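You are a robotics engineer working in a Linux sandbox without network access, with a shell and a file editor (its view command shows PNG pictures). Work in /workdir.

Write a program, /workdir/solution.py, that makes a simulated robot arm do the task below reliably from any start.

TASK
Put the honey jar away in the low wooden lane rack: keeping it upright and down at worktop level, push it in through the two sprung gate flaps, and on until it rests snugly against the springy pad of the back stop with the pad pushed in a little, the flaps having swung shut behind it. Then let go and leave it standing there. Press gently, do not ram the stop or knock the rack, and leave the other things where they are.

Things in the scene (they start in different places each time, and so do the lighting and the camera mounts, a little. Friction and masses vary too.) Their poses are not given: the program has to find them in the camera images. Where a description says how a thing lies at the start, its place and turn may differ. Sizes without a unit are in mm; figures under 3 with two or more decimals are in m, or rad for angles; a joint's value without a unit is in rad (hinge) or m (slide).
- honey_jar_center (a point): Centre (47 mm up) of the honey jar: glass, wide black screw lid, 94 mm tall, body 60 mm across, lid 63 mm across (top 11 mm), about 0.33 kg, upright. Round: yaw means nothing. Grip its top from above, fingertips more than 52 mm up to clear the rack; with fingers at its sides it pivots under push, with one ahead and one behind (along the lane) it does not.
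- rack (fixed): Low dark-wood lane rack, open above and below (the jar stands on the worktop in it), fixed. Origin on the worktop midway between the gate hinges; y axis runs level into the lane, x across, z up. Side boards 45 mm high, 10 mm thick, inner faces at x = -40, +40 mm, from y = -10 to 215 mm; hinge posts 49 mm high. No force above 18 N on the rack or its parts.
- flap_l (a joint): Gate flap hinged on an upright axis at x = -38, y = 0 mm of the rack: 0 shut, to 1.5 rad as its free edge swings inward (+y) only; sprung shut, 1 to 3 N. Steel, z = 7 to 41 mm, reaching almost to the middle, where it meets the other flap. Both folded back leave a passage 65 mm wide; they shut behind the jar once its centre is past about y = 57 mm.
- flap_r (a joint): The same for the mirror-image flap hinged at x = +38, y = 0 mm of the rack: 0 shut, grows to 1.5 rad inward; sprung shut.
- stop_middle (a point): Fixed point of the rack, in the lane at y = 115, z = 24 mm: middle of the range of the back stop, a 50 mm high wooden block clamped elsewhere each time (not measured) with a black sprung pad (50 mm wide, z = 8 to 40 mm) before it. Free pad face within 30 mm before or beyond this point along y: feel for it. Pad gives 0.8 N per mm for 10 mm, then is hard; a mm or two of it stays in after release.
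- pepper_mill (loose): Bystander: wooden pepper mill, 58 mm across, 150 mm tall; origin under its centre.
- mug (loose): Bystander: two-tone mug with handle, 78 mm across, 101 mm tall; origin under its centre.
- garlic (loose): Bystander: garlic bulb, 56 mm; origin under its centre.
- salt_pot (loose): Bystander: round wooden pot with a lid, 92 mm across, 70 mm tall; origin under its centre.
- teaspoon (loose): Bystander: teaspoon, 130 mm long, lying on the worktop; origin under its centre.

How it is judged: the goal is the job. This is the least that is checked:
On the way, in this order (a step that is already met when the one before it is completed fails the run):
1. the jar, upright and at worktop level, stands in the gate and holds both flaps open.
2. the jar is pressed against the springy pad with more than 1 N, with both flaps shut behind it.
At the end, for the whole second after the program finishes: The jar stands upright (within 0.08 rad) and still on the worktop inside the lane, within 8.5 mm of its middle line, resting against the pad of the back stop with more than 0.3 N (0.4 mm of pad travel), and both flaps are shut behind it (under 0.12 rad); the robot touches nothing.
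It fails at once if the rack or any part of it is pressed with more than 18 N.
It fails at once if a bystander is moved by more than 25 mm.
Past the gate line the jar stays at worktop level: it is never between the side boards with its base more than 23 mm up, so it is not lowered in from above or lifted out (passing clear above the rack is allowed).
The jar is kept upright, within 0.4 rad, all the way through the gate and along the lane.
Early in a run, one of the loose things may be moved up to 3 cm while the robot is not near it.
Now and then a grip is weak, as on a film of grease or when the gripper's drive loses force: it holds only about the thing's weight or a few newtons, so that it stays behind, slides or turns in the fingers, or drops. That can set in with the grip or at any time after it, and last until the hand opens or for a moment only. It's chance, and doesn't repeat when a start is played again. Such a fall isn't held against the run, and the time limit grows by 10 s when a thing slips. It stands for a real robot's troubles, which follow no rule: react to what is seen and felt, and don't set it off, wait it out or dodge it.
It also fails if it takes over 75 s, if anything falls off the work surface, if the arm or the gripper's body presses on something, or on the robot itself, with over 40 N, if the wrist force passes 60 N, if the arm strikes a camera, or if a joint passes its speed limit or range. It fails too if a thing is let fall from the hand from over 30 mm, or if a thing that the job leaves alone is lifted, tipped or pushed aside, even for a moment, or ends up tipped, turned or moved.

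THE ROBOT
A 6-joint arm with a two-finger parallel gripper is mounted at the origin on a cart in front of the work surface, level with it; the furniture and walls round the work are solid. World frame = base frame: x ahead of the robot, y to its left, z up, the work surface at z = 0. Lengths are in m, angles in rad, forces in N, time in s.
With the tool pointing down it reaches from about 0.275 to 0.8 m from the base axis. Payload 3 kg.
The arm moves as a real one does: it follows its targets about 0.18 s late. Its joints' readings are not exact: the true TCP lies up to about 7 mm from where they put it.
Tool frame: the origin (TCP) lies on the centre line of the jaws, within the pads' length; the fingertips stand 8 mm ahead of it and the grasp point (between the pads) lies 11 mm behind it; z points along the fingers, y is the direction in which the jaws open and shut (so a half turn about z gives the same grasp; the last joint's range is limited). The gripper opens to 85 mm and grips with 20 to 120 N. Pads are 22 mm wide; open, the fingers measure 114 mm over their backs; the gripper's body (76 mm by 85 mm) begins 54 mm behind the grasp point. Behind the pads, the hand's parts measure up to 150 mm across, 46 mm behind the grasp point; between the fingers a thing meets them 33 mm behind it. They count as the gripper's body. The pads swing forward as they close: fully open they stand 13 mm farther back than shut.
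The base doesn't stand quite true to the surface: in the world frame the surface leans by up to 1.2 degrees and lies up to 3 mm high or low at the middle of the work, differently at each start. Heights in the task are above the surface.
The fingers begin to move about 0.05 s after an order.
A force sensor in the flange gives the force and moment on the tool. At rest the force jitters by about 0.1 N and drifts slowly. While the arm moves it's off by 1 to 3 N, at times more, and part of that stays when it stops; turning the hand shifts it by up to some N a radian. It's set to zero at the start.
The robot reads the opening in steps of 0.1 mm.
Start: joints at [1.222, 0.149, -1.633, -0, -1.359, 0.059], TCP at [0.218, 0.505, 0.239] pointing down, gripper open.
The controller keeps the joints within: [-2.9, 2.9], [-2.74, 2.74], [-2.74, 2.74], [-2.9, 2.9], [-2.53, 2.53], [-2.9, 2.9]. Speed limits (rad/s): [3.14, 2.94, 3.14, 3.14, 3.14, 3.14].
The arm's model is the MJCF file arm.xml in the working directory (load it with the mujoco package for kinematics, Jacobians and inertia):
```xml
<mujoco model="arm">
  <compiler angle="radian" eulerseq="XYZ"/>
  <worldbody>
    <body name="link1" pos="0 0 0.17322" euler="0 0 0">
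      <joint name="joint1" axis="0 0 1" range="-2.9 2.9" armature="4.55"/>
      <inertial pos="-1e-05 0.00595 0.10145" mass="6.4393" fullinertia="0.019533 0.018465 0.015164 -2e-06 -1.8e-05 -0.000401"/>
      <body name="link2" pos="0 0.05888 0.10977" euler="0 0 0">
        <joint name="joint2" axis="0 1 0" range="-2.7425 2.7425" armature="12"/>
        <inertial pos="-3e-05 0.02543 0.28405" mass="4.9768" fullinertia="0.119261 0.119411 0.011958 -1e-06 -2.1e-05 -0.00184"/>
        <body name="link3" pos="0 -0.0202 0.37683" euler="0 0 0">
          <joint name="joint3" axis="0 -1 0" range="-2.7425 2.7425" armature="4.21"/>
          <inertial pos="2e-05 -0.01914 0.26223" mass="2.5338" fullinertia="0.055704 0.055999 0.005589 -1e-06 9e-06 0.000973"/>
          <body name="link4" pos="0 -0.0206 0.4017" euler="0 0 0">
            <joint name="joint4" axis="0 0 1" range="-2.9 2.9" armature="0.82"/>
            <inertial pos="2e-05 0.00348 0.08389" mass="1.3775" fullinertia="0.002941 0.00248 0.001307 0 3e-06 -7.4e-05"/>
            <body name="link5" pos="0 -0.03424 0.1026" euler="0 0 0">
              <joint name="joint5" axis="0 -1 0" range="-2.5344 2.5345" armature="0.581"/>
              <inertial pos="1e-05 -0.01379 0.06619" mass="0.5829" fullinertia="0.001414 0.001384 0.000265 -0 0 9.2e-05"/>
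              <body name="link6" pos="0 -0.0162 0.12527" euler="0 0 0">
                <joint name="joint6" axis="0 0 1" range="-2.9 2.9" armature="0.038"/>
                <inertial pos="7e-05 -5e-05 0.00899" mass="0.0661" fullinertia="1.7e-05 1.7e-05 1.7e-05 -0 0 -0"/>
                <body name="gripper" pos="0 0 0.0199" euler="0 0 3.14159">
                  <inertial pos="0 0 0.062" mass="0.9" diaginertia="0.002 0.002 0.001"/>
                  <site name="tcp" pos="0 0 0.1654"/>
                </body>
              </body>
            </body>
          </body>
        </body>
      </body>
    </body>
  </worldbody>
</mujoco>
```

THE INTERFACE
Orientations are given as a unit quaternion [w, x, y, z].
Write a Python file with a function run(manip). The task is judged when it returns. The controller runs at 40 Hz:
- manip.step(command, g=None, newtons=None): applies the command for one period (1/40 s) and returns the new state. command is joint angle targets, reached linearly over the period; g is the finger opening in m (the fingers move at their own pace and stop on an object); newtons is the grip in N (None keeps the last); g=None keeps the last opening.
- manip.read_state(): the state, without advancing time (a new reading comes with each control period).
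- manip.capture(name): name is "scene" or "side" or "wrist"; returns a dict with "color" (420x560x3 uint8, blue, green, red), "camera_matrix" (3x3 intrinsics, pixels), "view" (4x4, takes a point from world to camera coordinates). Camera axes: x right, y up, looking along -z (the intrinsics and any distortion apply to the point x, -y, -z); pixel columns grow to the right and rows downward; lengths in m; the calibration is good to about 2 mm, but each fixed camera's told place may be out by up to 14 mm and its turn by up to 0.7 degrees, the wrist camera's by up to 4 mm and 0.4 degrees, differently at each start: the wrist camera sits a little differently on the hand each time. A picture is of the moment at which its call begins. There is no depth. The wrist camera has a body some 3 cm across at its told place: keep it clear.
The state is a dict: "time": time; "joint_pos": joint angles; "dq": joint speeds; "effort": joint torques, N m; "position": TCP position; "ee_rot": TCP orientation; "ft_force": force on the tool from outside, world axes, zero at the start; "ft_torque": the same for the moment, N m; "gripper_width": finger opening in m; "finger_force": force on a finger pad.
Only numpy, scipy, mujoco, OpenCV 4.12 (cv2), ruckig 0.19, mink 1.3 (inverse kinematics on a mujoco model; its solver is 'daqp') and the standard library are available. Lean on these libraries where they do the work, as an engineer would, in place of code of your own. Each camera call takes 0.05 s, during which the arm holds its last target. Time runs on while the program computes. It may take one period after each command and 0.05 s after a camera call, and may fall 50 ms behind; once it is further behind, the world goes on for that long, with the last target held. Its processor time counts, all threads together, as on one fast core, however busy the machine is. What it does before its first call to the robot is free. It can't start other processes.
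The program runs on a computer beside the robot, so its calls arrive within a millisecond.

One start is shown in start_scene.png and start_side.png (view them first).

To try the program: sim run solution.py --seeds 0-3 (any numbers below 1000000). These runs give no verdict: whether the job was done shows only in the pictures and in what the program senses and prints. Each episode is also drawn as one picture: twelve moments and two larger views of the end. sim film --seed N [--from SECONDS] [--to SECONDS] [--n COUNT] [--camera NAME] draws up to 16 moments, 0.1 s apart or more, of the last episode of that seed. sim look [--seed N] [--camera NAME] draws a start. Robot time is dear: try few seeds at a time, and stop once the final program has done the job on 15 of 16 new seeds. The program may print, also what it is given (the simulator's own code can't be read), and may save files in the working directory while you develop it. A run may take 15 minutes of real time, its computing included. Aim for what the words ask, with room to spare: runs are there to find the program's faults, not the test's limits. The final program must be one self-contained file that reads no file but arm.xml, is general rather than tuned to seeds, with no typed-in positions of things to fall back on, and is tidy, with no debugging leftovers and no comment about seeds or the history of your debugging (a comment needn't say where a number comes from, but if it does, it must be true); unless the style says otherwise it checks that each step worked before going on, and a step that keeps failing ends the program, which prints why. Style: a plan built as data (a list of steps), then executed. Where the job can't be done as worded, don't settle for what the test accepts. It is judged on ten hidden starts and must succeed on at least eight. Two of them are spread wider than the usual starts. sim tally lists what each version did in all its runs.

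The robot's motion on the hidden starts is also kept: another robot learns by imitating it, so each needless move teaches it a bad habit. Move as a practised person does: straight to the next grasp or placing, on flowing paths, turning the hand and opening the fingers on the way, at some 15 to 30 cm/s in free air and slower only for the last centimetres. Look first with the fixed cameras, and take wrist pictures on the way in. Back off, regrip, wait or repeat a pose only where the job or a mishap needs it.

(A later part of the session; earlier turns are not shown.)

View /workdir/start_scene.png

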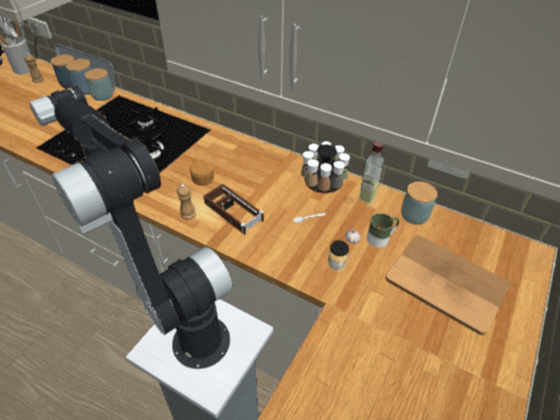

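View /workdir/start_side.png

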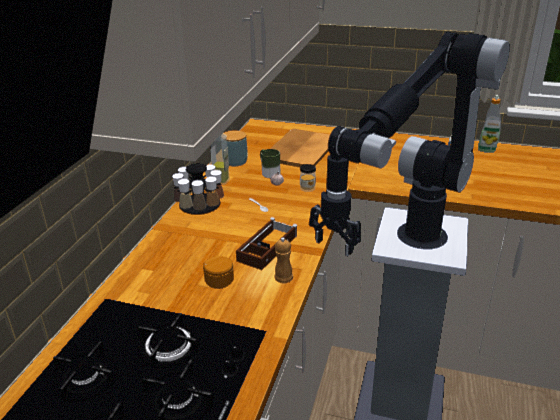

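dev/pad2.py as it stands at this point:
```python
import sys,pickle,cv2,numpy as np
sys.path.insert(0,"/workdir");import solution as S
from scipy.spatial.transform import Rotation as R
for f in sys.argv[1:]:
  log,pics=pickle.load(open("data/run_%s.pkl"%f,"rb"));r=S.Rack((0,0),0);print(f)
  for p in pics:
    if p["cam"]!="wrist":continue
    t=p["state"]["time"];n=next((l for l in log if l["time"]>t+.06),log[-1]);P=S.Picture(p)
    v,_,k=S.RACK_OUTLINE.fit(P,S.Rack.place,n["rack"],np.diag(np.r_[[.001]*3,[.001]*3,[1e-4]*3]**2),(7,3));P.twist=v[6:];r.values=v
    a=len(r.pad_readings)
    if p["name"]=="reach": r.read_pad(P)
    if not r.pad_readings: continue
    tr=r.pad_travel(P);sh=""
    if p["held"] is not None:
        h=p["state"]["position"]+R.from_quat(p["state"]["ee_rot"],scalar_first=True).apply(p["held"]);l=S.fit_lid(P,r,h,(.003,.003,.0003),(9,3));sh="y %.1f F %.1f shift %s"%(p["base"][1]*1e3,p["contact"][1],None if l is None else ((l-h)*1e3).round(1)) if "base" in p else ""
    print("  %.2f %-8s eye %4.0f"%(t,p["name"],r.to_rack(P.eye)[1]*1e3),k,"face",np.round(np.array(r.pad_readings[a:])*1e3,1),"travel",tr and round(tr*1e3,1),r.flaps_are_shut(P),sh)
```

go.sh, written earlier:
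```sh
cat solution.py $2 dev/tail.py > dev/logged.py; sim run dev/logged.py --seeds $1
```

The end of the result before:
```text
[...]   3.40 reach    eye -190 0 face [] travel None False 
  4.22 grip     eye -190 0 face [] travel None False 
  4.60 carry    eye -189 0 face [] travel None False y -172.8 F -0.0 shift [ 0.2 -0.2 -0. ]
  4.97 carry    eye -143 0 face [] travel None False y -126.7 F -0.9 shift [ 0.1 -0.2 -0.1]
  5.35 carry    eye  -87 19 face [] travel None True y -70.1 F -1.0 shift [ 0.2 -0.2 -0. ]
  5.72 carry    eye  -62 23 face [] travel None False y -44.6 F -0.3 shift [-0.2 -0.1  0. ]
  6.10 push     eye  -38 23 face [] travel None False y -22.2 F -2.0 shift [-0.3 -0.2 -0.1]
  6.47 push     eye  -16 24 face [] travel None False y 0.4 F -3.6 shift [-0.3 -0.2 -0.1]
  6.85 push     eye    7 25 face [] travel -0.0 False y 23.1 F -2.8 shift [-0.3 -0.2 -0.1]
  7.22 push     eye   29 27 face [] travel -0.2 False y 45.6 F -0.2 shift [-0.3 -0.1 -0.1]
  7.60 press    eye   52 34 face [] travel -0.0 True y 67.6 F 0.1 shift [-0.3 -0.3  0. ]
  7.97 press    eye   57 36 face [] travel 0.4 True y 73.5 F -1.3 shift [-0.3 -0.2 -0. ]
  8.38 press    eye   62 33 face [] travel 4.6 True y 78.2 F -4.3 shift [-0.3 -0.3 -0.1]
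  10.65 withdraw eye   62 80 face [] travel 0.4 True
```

```bash
cd /workdir; sh dev/go.sh 1-3 | tee o.txt; python dev/pad2.py $(grep -o 'run_[0-9]*' o.txt | cut -c5-)
```

```text
seed 1: ran (11.6 s, 0.07 s of it while the program computed)
  peaks (forces smoothed over 0.04 s; joint_speed as a share of its limit): {'wrist_N': 13.86, 'joint_speed': 0.23}
  printed:
    The jar is put away, 0.8 mm off the middle line, the pad in by 0.6 mm.
    data/run_91041.pkl survey@0.00 reach@0.12 grip@3.83 carry@4.28 push@5.80 press@7.83 let go@8.28 withdraw@9.35
seed 2: ran (39.72 s, 0.14 s of it while the program computed)
  peaks (forces smoothed over 0.04 s; joint_speed as a share of its limit): {'wrist_N': 27.26, 'joint_speed': 0.33}
  printed:
    Step 'withdraw' failed at 11.9 s: the jar does not rest against the pad.
    Step 'press' failed at 14.8 s: the jar meets too much resistance.
    Step 'withdraw' failed at 20.4 s: the jar does not rest against the pad.
    Step 'press' failed at 23.3 s: the jar meets too much resistance.
    Step 'withdraw' failed at 28.9 s: the jar does not rest against the pad.
    Step 'press' failed at 31.8 s: the jar meets too much resistance.
    Step 'withdraw' failed at 37.4 s: the jar does not rest against the pad.
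    Giving up: step 'withdraw' has failed 4 times.
    data/run_92649.pkl survey@0.00 reach@0.14 grip@4.37 carry@4.82 push@6.89 press@9.22 let go@9.67 withdraw@10.97 reach@12.84 grip@13.94 carry@14.39 push@14.39 press@14.39 reach@16.19 grip@16.27 carry@16.72 push@16.72 press@16.72 let go@18.37 withdraw@19.57 reach@21.37 grip@22.47 carry@22.92 push@22.92 press@22.92 reach@24.74 grip@24.79 carry@25.24 push@25.24 press@25.24 let go@26.87 withdraw@28.04 reach@29.84 grip@30.94 carry@31.39 push@31.39 press@31.39 reach@33.17 grip@33.24 carry@33.69 push@33.69 press@33.69 let go@35.34 withdraw@36.57
seed 3: ran (37.93 s, 0.11 s of it while the program computed)
  peaks (forces smoothed over 0.04 s; joint_speed as a share of its limit): {'wrist_N': 28.23, 'joint_speed': 0.2}
  printed:
    Step 'withdraw' failed at 11.4 s: the jar does not rest against the pad.
    Step 'press' failed at 14.3 s: the jar meets too much resistance.
    Step 'withdraw' failed at 19.8 s: the jar does not rest against the pad.
    Step 'press' failed at 22.8 s: the jar meets too much resistance.
    Step 'withdraw' failed at 27.9 s: the jar does not rest against the pad.
    Step 'press' failed at 30.8 s: the jar meets too much resistance.
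    Step 'withdraw' failed at 35.7 s: the jar does not rest against the pad.
    Giving up: step 'withdraw' has failed 4 times.
    data/run_38209.pkl survey@0.00 reach@0.16 grip@4.71 carry@5.16 push@7.06 press@8.88 let go@9.38 withdraw@10.46 reach@12.31 grip@13.46 carry@13.91 push@13.91 press@13.91 reach@15.73 grip@15.83 carry@16.28 push@16.28 press@16.28 let go@17.68 withdraw@18.93 reach@20.76 grip@21.91 carry@22.36 push@22.36 press@22.36 reach@24.13 grip@24.23 carry@24.68 push@24.68 press@24.68 let go@25.68 withdraw@26.98 reach@28.83 grip@29.98 carry@30.43 push@30.43 press@30.43 reach@32.21 grip@32.31 carry@32.76 push@32.76 press@32.76 let go@33.73 withdraw@34.78
seed 1 drawn, picture: /workdir/pics/film_9_1.png
seed 2 drawn, picture: /workdir/pics/film_9_2.png
seed 3 drawn, picture: /workdir/pics/film_9_3.png
3 run
91041
  1.52 reach    eye  229 0 face [98.] travel None False 
  1.90 reach    eye  129 94 face [103.9] travel 2.7 True 
  2.27 reach    eye   24 89 face [104.] travel -0.4 True 
  2.65 reach    eye  -79 56 face [104.] travel -1.0 True 
  3.02 reach    eye -159 24 face [] travel None True 
  3.40 reach    eye -190 0 face [] travel None False 
  4.22 grip     eye -190 0 face [] travel None False 
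  4.60 carry    eye -189 0 face [] travel None False y -172.9 F -0.0 shift [ 0.2 -0.1 -0. ]
  4.97 carry    eye -143 0 face [] travel None False y -126.7 F -0.9 shift [ 0.1 -0.2 -0.1]
  5.35 carry    eye  -87 19 face [] travel None True y -70.1 F -1.0 shift [-0.2 -0.   0. ]
  5.72 carry    eye  -61 23 face [] travel None False y -44.7 F -0.2 shift [-0.3  0.  -0. ]
  6.10 push     eye  -38 23 face [] travel None False y -22.2 F -1.8 shift [-0.3 -0.1 -0.1]
  6.47 push     eye  -16 24 face [] travel None False y 0.4 F -3.8 shift [-0.3 -0.1 -0.1]
  6.85 push     eye    7 25 face [] travel 0.1 False y 23.1 F -2.7 shift [-0.3 -0.1 -0.1]
  7.22 push     eye   30 27 face [] travel -0.1 False y 45.6 F -0.1 shift [-0.4 -0.1 -0.1]
  7.60 push     eye   50 33 face [] travel 0.1 True y 65.8 F 0.0 shift [-0.4 -0.2  0. ]
  7.97 press    eye   58 36 face [] travel 1.2 True y 74.3 F -1.4 shift [-0.4 -0.1 -0. ]
  10.25 withdraw eye   60 80 face [] travel 0.6 True 
92649
  1.64 reach    eye  226 4 face [96.2] travel -1.7 False 
  2.02 reach    eye  151 93 face [121.2] travel None True 
  2.42 reach    eye   40 93 face [121.2] travel -0.5 True 
  2.79 reach    eye  -63 64 face [121.3] travel -0.4 True 
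  3.17 reach    eye -165 32 face [] travel None True 
  3.54 reach    eye -246 0 face [] travel None False 
  3.92 reach    eye -265 0 face [] travel None False 
  4.77 grip     eye -265 0 face [] travel None False 
  5.17 carry    eye -265 0 face [] travel None False y -249.3 F -1.1 shift [ 0.2 -0.1  0.2]
  5.54 carry    eye -223 0 face [] travel None False y -208.2 F -0.7 shift [ 0.2 -0.1  0.2]
  5.92 carry    eye -165 0 face [] travel None False y -149.8 F -1.8 shift [ 0.3 -0.1  0.3]
  6.29 carry    eye -102 14 face [] travel None True y -85.5 F -0.3 shift [ 0.2 -0.1  0.2]
  6.67 carry    eye  -70 22 face [] travel None True y -53.1 F -1.0 shift [-0.   0.3  0.3]
  7.04 push     eye  -46 24 face [] travel None False y -30.9 F -1.0 shift [-0.   0.3  0.3]
  7.42 push     eye  -22 27 face [] travel None False y -7.7 F -5.1 shift [-0.   0.2  0.4]
  7.79 push     eye    0 28 face [] travel None False y 15.1 F -1.8 shift [-0.1  0.3  0.3]
  8.17 push     eye   23 26 face [] travel -0.3 False y 37.5 F -1.5 shift [-0.1  0.3  0.3]
  8.57 push     eye   47 32 face [] travel -0.1 True y 61.3 F -0.5 shift [-0.1  0.3  0.3]
  8.97 push     eye   68 39 face [] travel -0.2 True y 83.1 F 0.1 shift [-0.1  0.3  0.2]
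  9.34 press    eye   77 44 face [] travel 1.4 True y 91.4 F -1.5 shift [-0.2  0.4  0.2]
  11.87 withdraw eye   80 79 face [] travel -0.0 True 
  12.79 withdraw eye   80 79 face [] travel -0.0 True 
  13.19 reach    eye   82 81 face [] travel 0.1 True 
  13.59 reach    eye   83 69 face [] travel -0.0 True 
  14.34 grip     eye   78 35 face [] travel 0.3 True y 90.4 F -0.1 shift [-0.1  0.1  0.3]
  14.72 press    eye   78 35 face [] travel 0.4 True y 90.6 F -0.7 shift [ 0.  -0.1  0.1]
  16.14 press    eye   78 44 face [] travel 0.3 True 
  16.67 grip     eye   78 35 face [] travel 0.3 True y 90.6 F -1.6 shift [ 0.   0.1 -0. ]
  17.04 press    eye   78 36 face [] travel 0.2 True y 90.5 F 2.5 shift [ 0.  -0.  -0.1]
  17.42 press    eye   78 36 face [] travel -0.1 True y 90.2 F 1.0 shift [ 0.  -0.1 -0.2]
  17.79 press    eye   77 42 face [] travel -0.3 True y 89.3 F -0.4 shift [ 0.1 -0.1 -0.2]
  18.17 press    eye   81 46 face [] travel 2.5 True y 93.2 F -2.6 shift [ 0.1 -0.1 -0.2]
  20.44 withdraw eye   84 81 face [] travel -0.4 True 
  21.32 withdraw eye   83 81 face [] travel -0.3 True 
  21.72 reach    eye   84 82 face [] travel -0.3 True 
  22.09 reach    eye   83 71 face [] travel -0.4 True 
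  22.87 grip     eye   78 35 face [] travel 0.0 True y 90.1 F -0.9 shift [0.  0.2 0.3]
  23.27 press    eye   78 35 face [] travel 0.1 True y 90.3 F -0.8 shift [ 0.1 -0.1  0.1]
  24.69 press    eye   78 45 face [] travel 0.0 True 
  25.19 grip     eye   78 35 face [] travel 0.0 True y 90.3 F 0.6 shift [-0.   0.1 -0.1]
  25.59 press    eye   77 34 face [] travel -0.2 True y 90.0 F 1.8 shift [ 0.  -0.1 -0.1]
  25.97 press    eye   77 34 face [] travel -0.2 True y 89.9 F 1.2 shift [ 0.  -0.1 -0.1]
  26.34 press    eye   77 42 face [] travel -0.3 True y 89.6 F -0.2 shift [ 0.1 -0.1 -0.1]
  26.72 press    eye   81 45 face [] travel 2.6 True y 93.5 F -3.2 shift [ 0.1 -0.1 -0.1]
  28.92 withdraw eye   83 82 face [] travel -0.3 True 
  29.79 withdraw eye   83 81 face [] travel -0.2 True 
  30.17 reach    eye   84 82 face [] travel -0.2 True 
  30.54 reach    eye   83 73 face [] travel -0.3 True 
  31.34 grip     eye   78 36 face [] travel 0.1 True y 90.2 F -0.8 shift [-0.   0.2  0.2]
  31.72 press    eye   78 35 face [] travel 0.1 True y 90.5 F 1.1 shift [ 0.1 -0.1  0. ]
  33.12 press    eye   78 45 face [] travel -0.1 True 
  33.64 grip     eye   78 35 face [] travel -0.2 True y 90.0 F -0.7 shift [ 0.   0.1 -0.1]
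  34.02 press    eye   78 35 face [] travel -0.2 True y 90.1 F 1.1 shift [ 0.   0.  -0.2]
  34.39 press    eye   77 37 face [] travel -0.2 True y 89.8 F 0.7 shift [ 0.   0.  -0.3]
  34.77 press    eye   77 37 face [] travel -0.2 True y 89.3 F -0.4 shift [ 0.1 -0.  -0.3]
  35.14 press    eye   81 45 face [] travel 2.4 True y 93.3 F -2.7 shift [ 0.1 -0.  -0.3]
  37.44 withdraw eye   83 81 face [] travel -0.2 True 
  38.32 withdraw eye   83 82 face [] travel -0.1 True 
38209
  2.01 reach    eye  223 7 face [87.] travel -0.9 False 
  2.41 reach    eye  122 94 face [90.6] travel 1.5 True 
  2.78 reach    eye   18 83 face [90.9] travel -0.2 True 
  3.16 reach    eye  -86 52 face [91.4] travel -0.8 True 
  3.53 reach    eye -186 6 face [] travel None False 
  3.91 reach    eye -245 0 face [] travel None False 
  4.28 reach    eye -262 0 face [] travel None False 
  5.11 grip     eye -263 0 face [] travel None False 
  5.48 carry    eye -262 0 face [] travel None False y -250.7 F -0.6 shift [ 0.1 -0.1 -0.3]
  5.86 carry    eye -213 0 face [] travel None False y -202.0 F -1.0 shift [ 0.1 -0.1 -0.2]
  6.23 carry    eye -139 0 face [] travel None False y -127.4 F -0.9 shift [ 0.1 -0.1 -0.2]
  6.61 carry    eye  -82 21 face [] travel None True y -70.4 F -0.2 shift [-0.   0.  -0.2]
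  6.98 carry    eye  -56 24 face [] travel None True y -45.0 F -0.5 shift [-0.1  0.  -0.3]
  7.36 push     eye  -33 24 face [] travel None False y -22.6 F -2.5 shift [-0.1 -0.1 -0.3]
  7.73 push     eye  -11 24 face [] travel -0.2 False y -0.1 F -4.7 shift [-0.1 -0.1 -0.3]
  8.13 push     eye   13 27 face [] travel -0.2 False y 24.3 F -2.7 shift [-0.1 -0.  -0.3]
  8.53 push     eye   37 30 face [] travel -0.4 False y 47.9 F -0.1 shift [-0.2  0.1 -0.4]
  8.93 press    eye   49 33 face [] travel 0.5 True y 59.9 F -1.5 shift [-0.2  0.  -0.4]
  9.31 press    eye   53 34 face [] travel 3.9 True y 63.7 F -4.0 shift [-0.2 -0.  -0.3]
  11.38 withdraw eye   54 80 face [] travel 0.3 True 
  12.26 withdraw eye   54 81 face [] travel 0.2 True 
  12.66 reach    eye   54 81 face [] travel 0.2 True 
  13.06 reach    eye   50 55 face [] travel 0.4 True 
  13.86 grip     eye   47 32 face [] travel 0.3 True y 59.8 F -0.1 shift [0.1 0.1 0.1]
  14.26 press    eye   47 32 face [] travel 0.2 True y 59.8 F -0.2 shift [ 0.1 -0.1 -0.1]
  15.68 press    eye   47 37 face [] travel 0.3 True 
  16.23 grip     eye   47 32 face [] travel 0.4 True y 59.8 F -1.1 shift [0.1 0.1 0.1]
  16.61 press    eye   47 32 face [] travel 0.3 True y 59.9 F -0.1 shift [ 0.1 -0.1 -0. ]
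  16.98 press    eye   46 32 face [] travel 0.2 True y 59.9 F -1.1 shift [ 0.1 -0.1 -0.1]
  17.36 press    eye   49 35 face [] travel 2.3 True y 62.0 F -2.9 shift [ 0.2 -0.2 -0.1]
  19.83 withdraw eye   51 80 face [] travel -0.0 True 
  20.71 withdraw eye   51 81 face [] travel -0.0 True 
  21.11 reach    eye   52 81 face [] travel 0.1 True 
  21.48 reach    eye   52 57 face [] travel 0.2 True 
  22.31 grip     eye   47 32 face [] travel 0.1 True y 59.7 F 0.1 shift [0.2 0.1 0.2]
  22.68 press    eye   47 32 face [] travel 0.1 True y 59.8 F -0.0 shift [ 0.1 -0.1 -0. ]
  24.08 press    eye   47 36 face [] travel 0.1 True 
  24.63 grip     eye   47 32 face [] travel 0.1 True y 59.7 F 0.2 shift [0.1 0.1 0.1]
  25.01 press    eye   47 32 face [] travel 0.2 True y 59.8 F -0.1 shift [ 0.1 -0.1 -0.4]
  25.38 press    eye   49 33 face [] travel 2.1 True y 62.3 F -2.6 shift [-0.  -0.2 -0.7]
  27.91 withdraw eye   51 80 face [] travel 0.5 True 
  28.78 withdraw eye   51 80 face [] travel 0.5 True 
  29.18 reach    eye   52 81 face [] travel 0.4 True 
  29.56 reach    eye   52 57 face [] travel 0.6 True 
  30.38 grip     eye   47 32 face [] travel 0.4 True y 59.9 F -2.5 shift [0.1 0.1 0.2]
  30.76 press    eye   47 32 face [] travel 0.4 True y 60.1 F -1.9 shift [ 0.1 -0.2 -0. ]
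  32.16 press    eye   47 36 face [] travel 0.3 True 
  32.71 grip     eye   47 32 face [] travel 0.7 True y 60.3 F -1.8 shift [0.1 0.1 0. ]
  33.08 press    eye   47 32 face [] travel 0.7 True y 60.5 F -0.9 shift [ 0.2 -0.1 -0.2]
  33.46 press    eye   49 33 face [] travel 2.3 True y 62.1 F -3.2 shift [-0.  -0.1 -0.4]
  35.71 withdraw eye   52 80 face [] travel 0.3 True 
  36.58 withdraw eye   52 80 face [] travel 0.4 True
```

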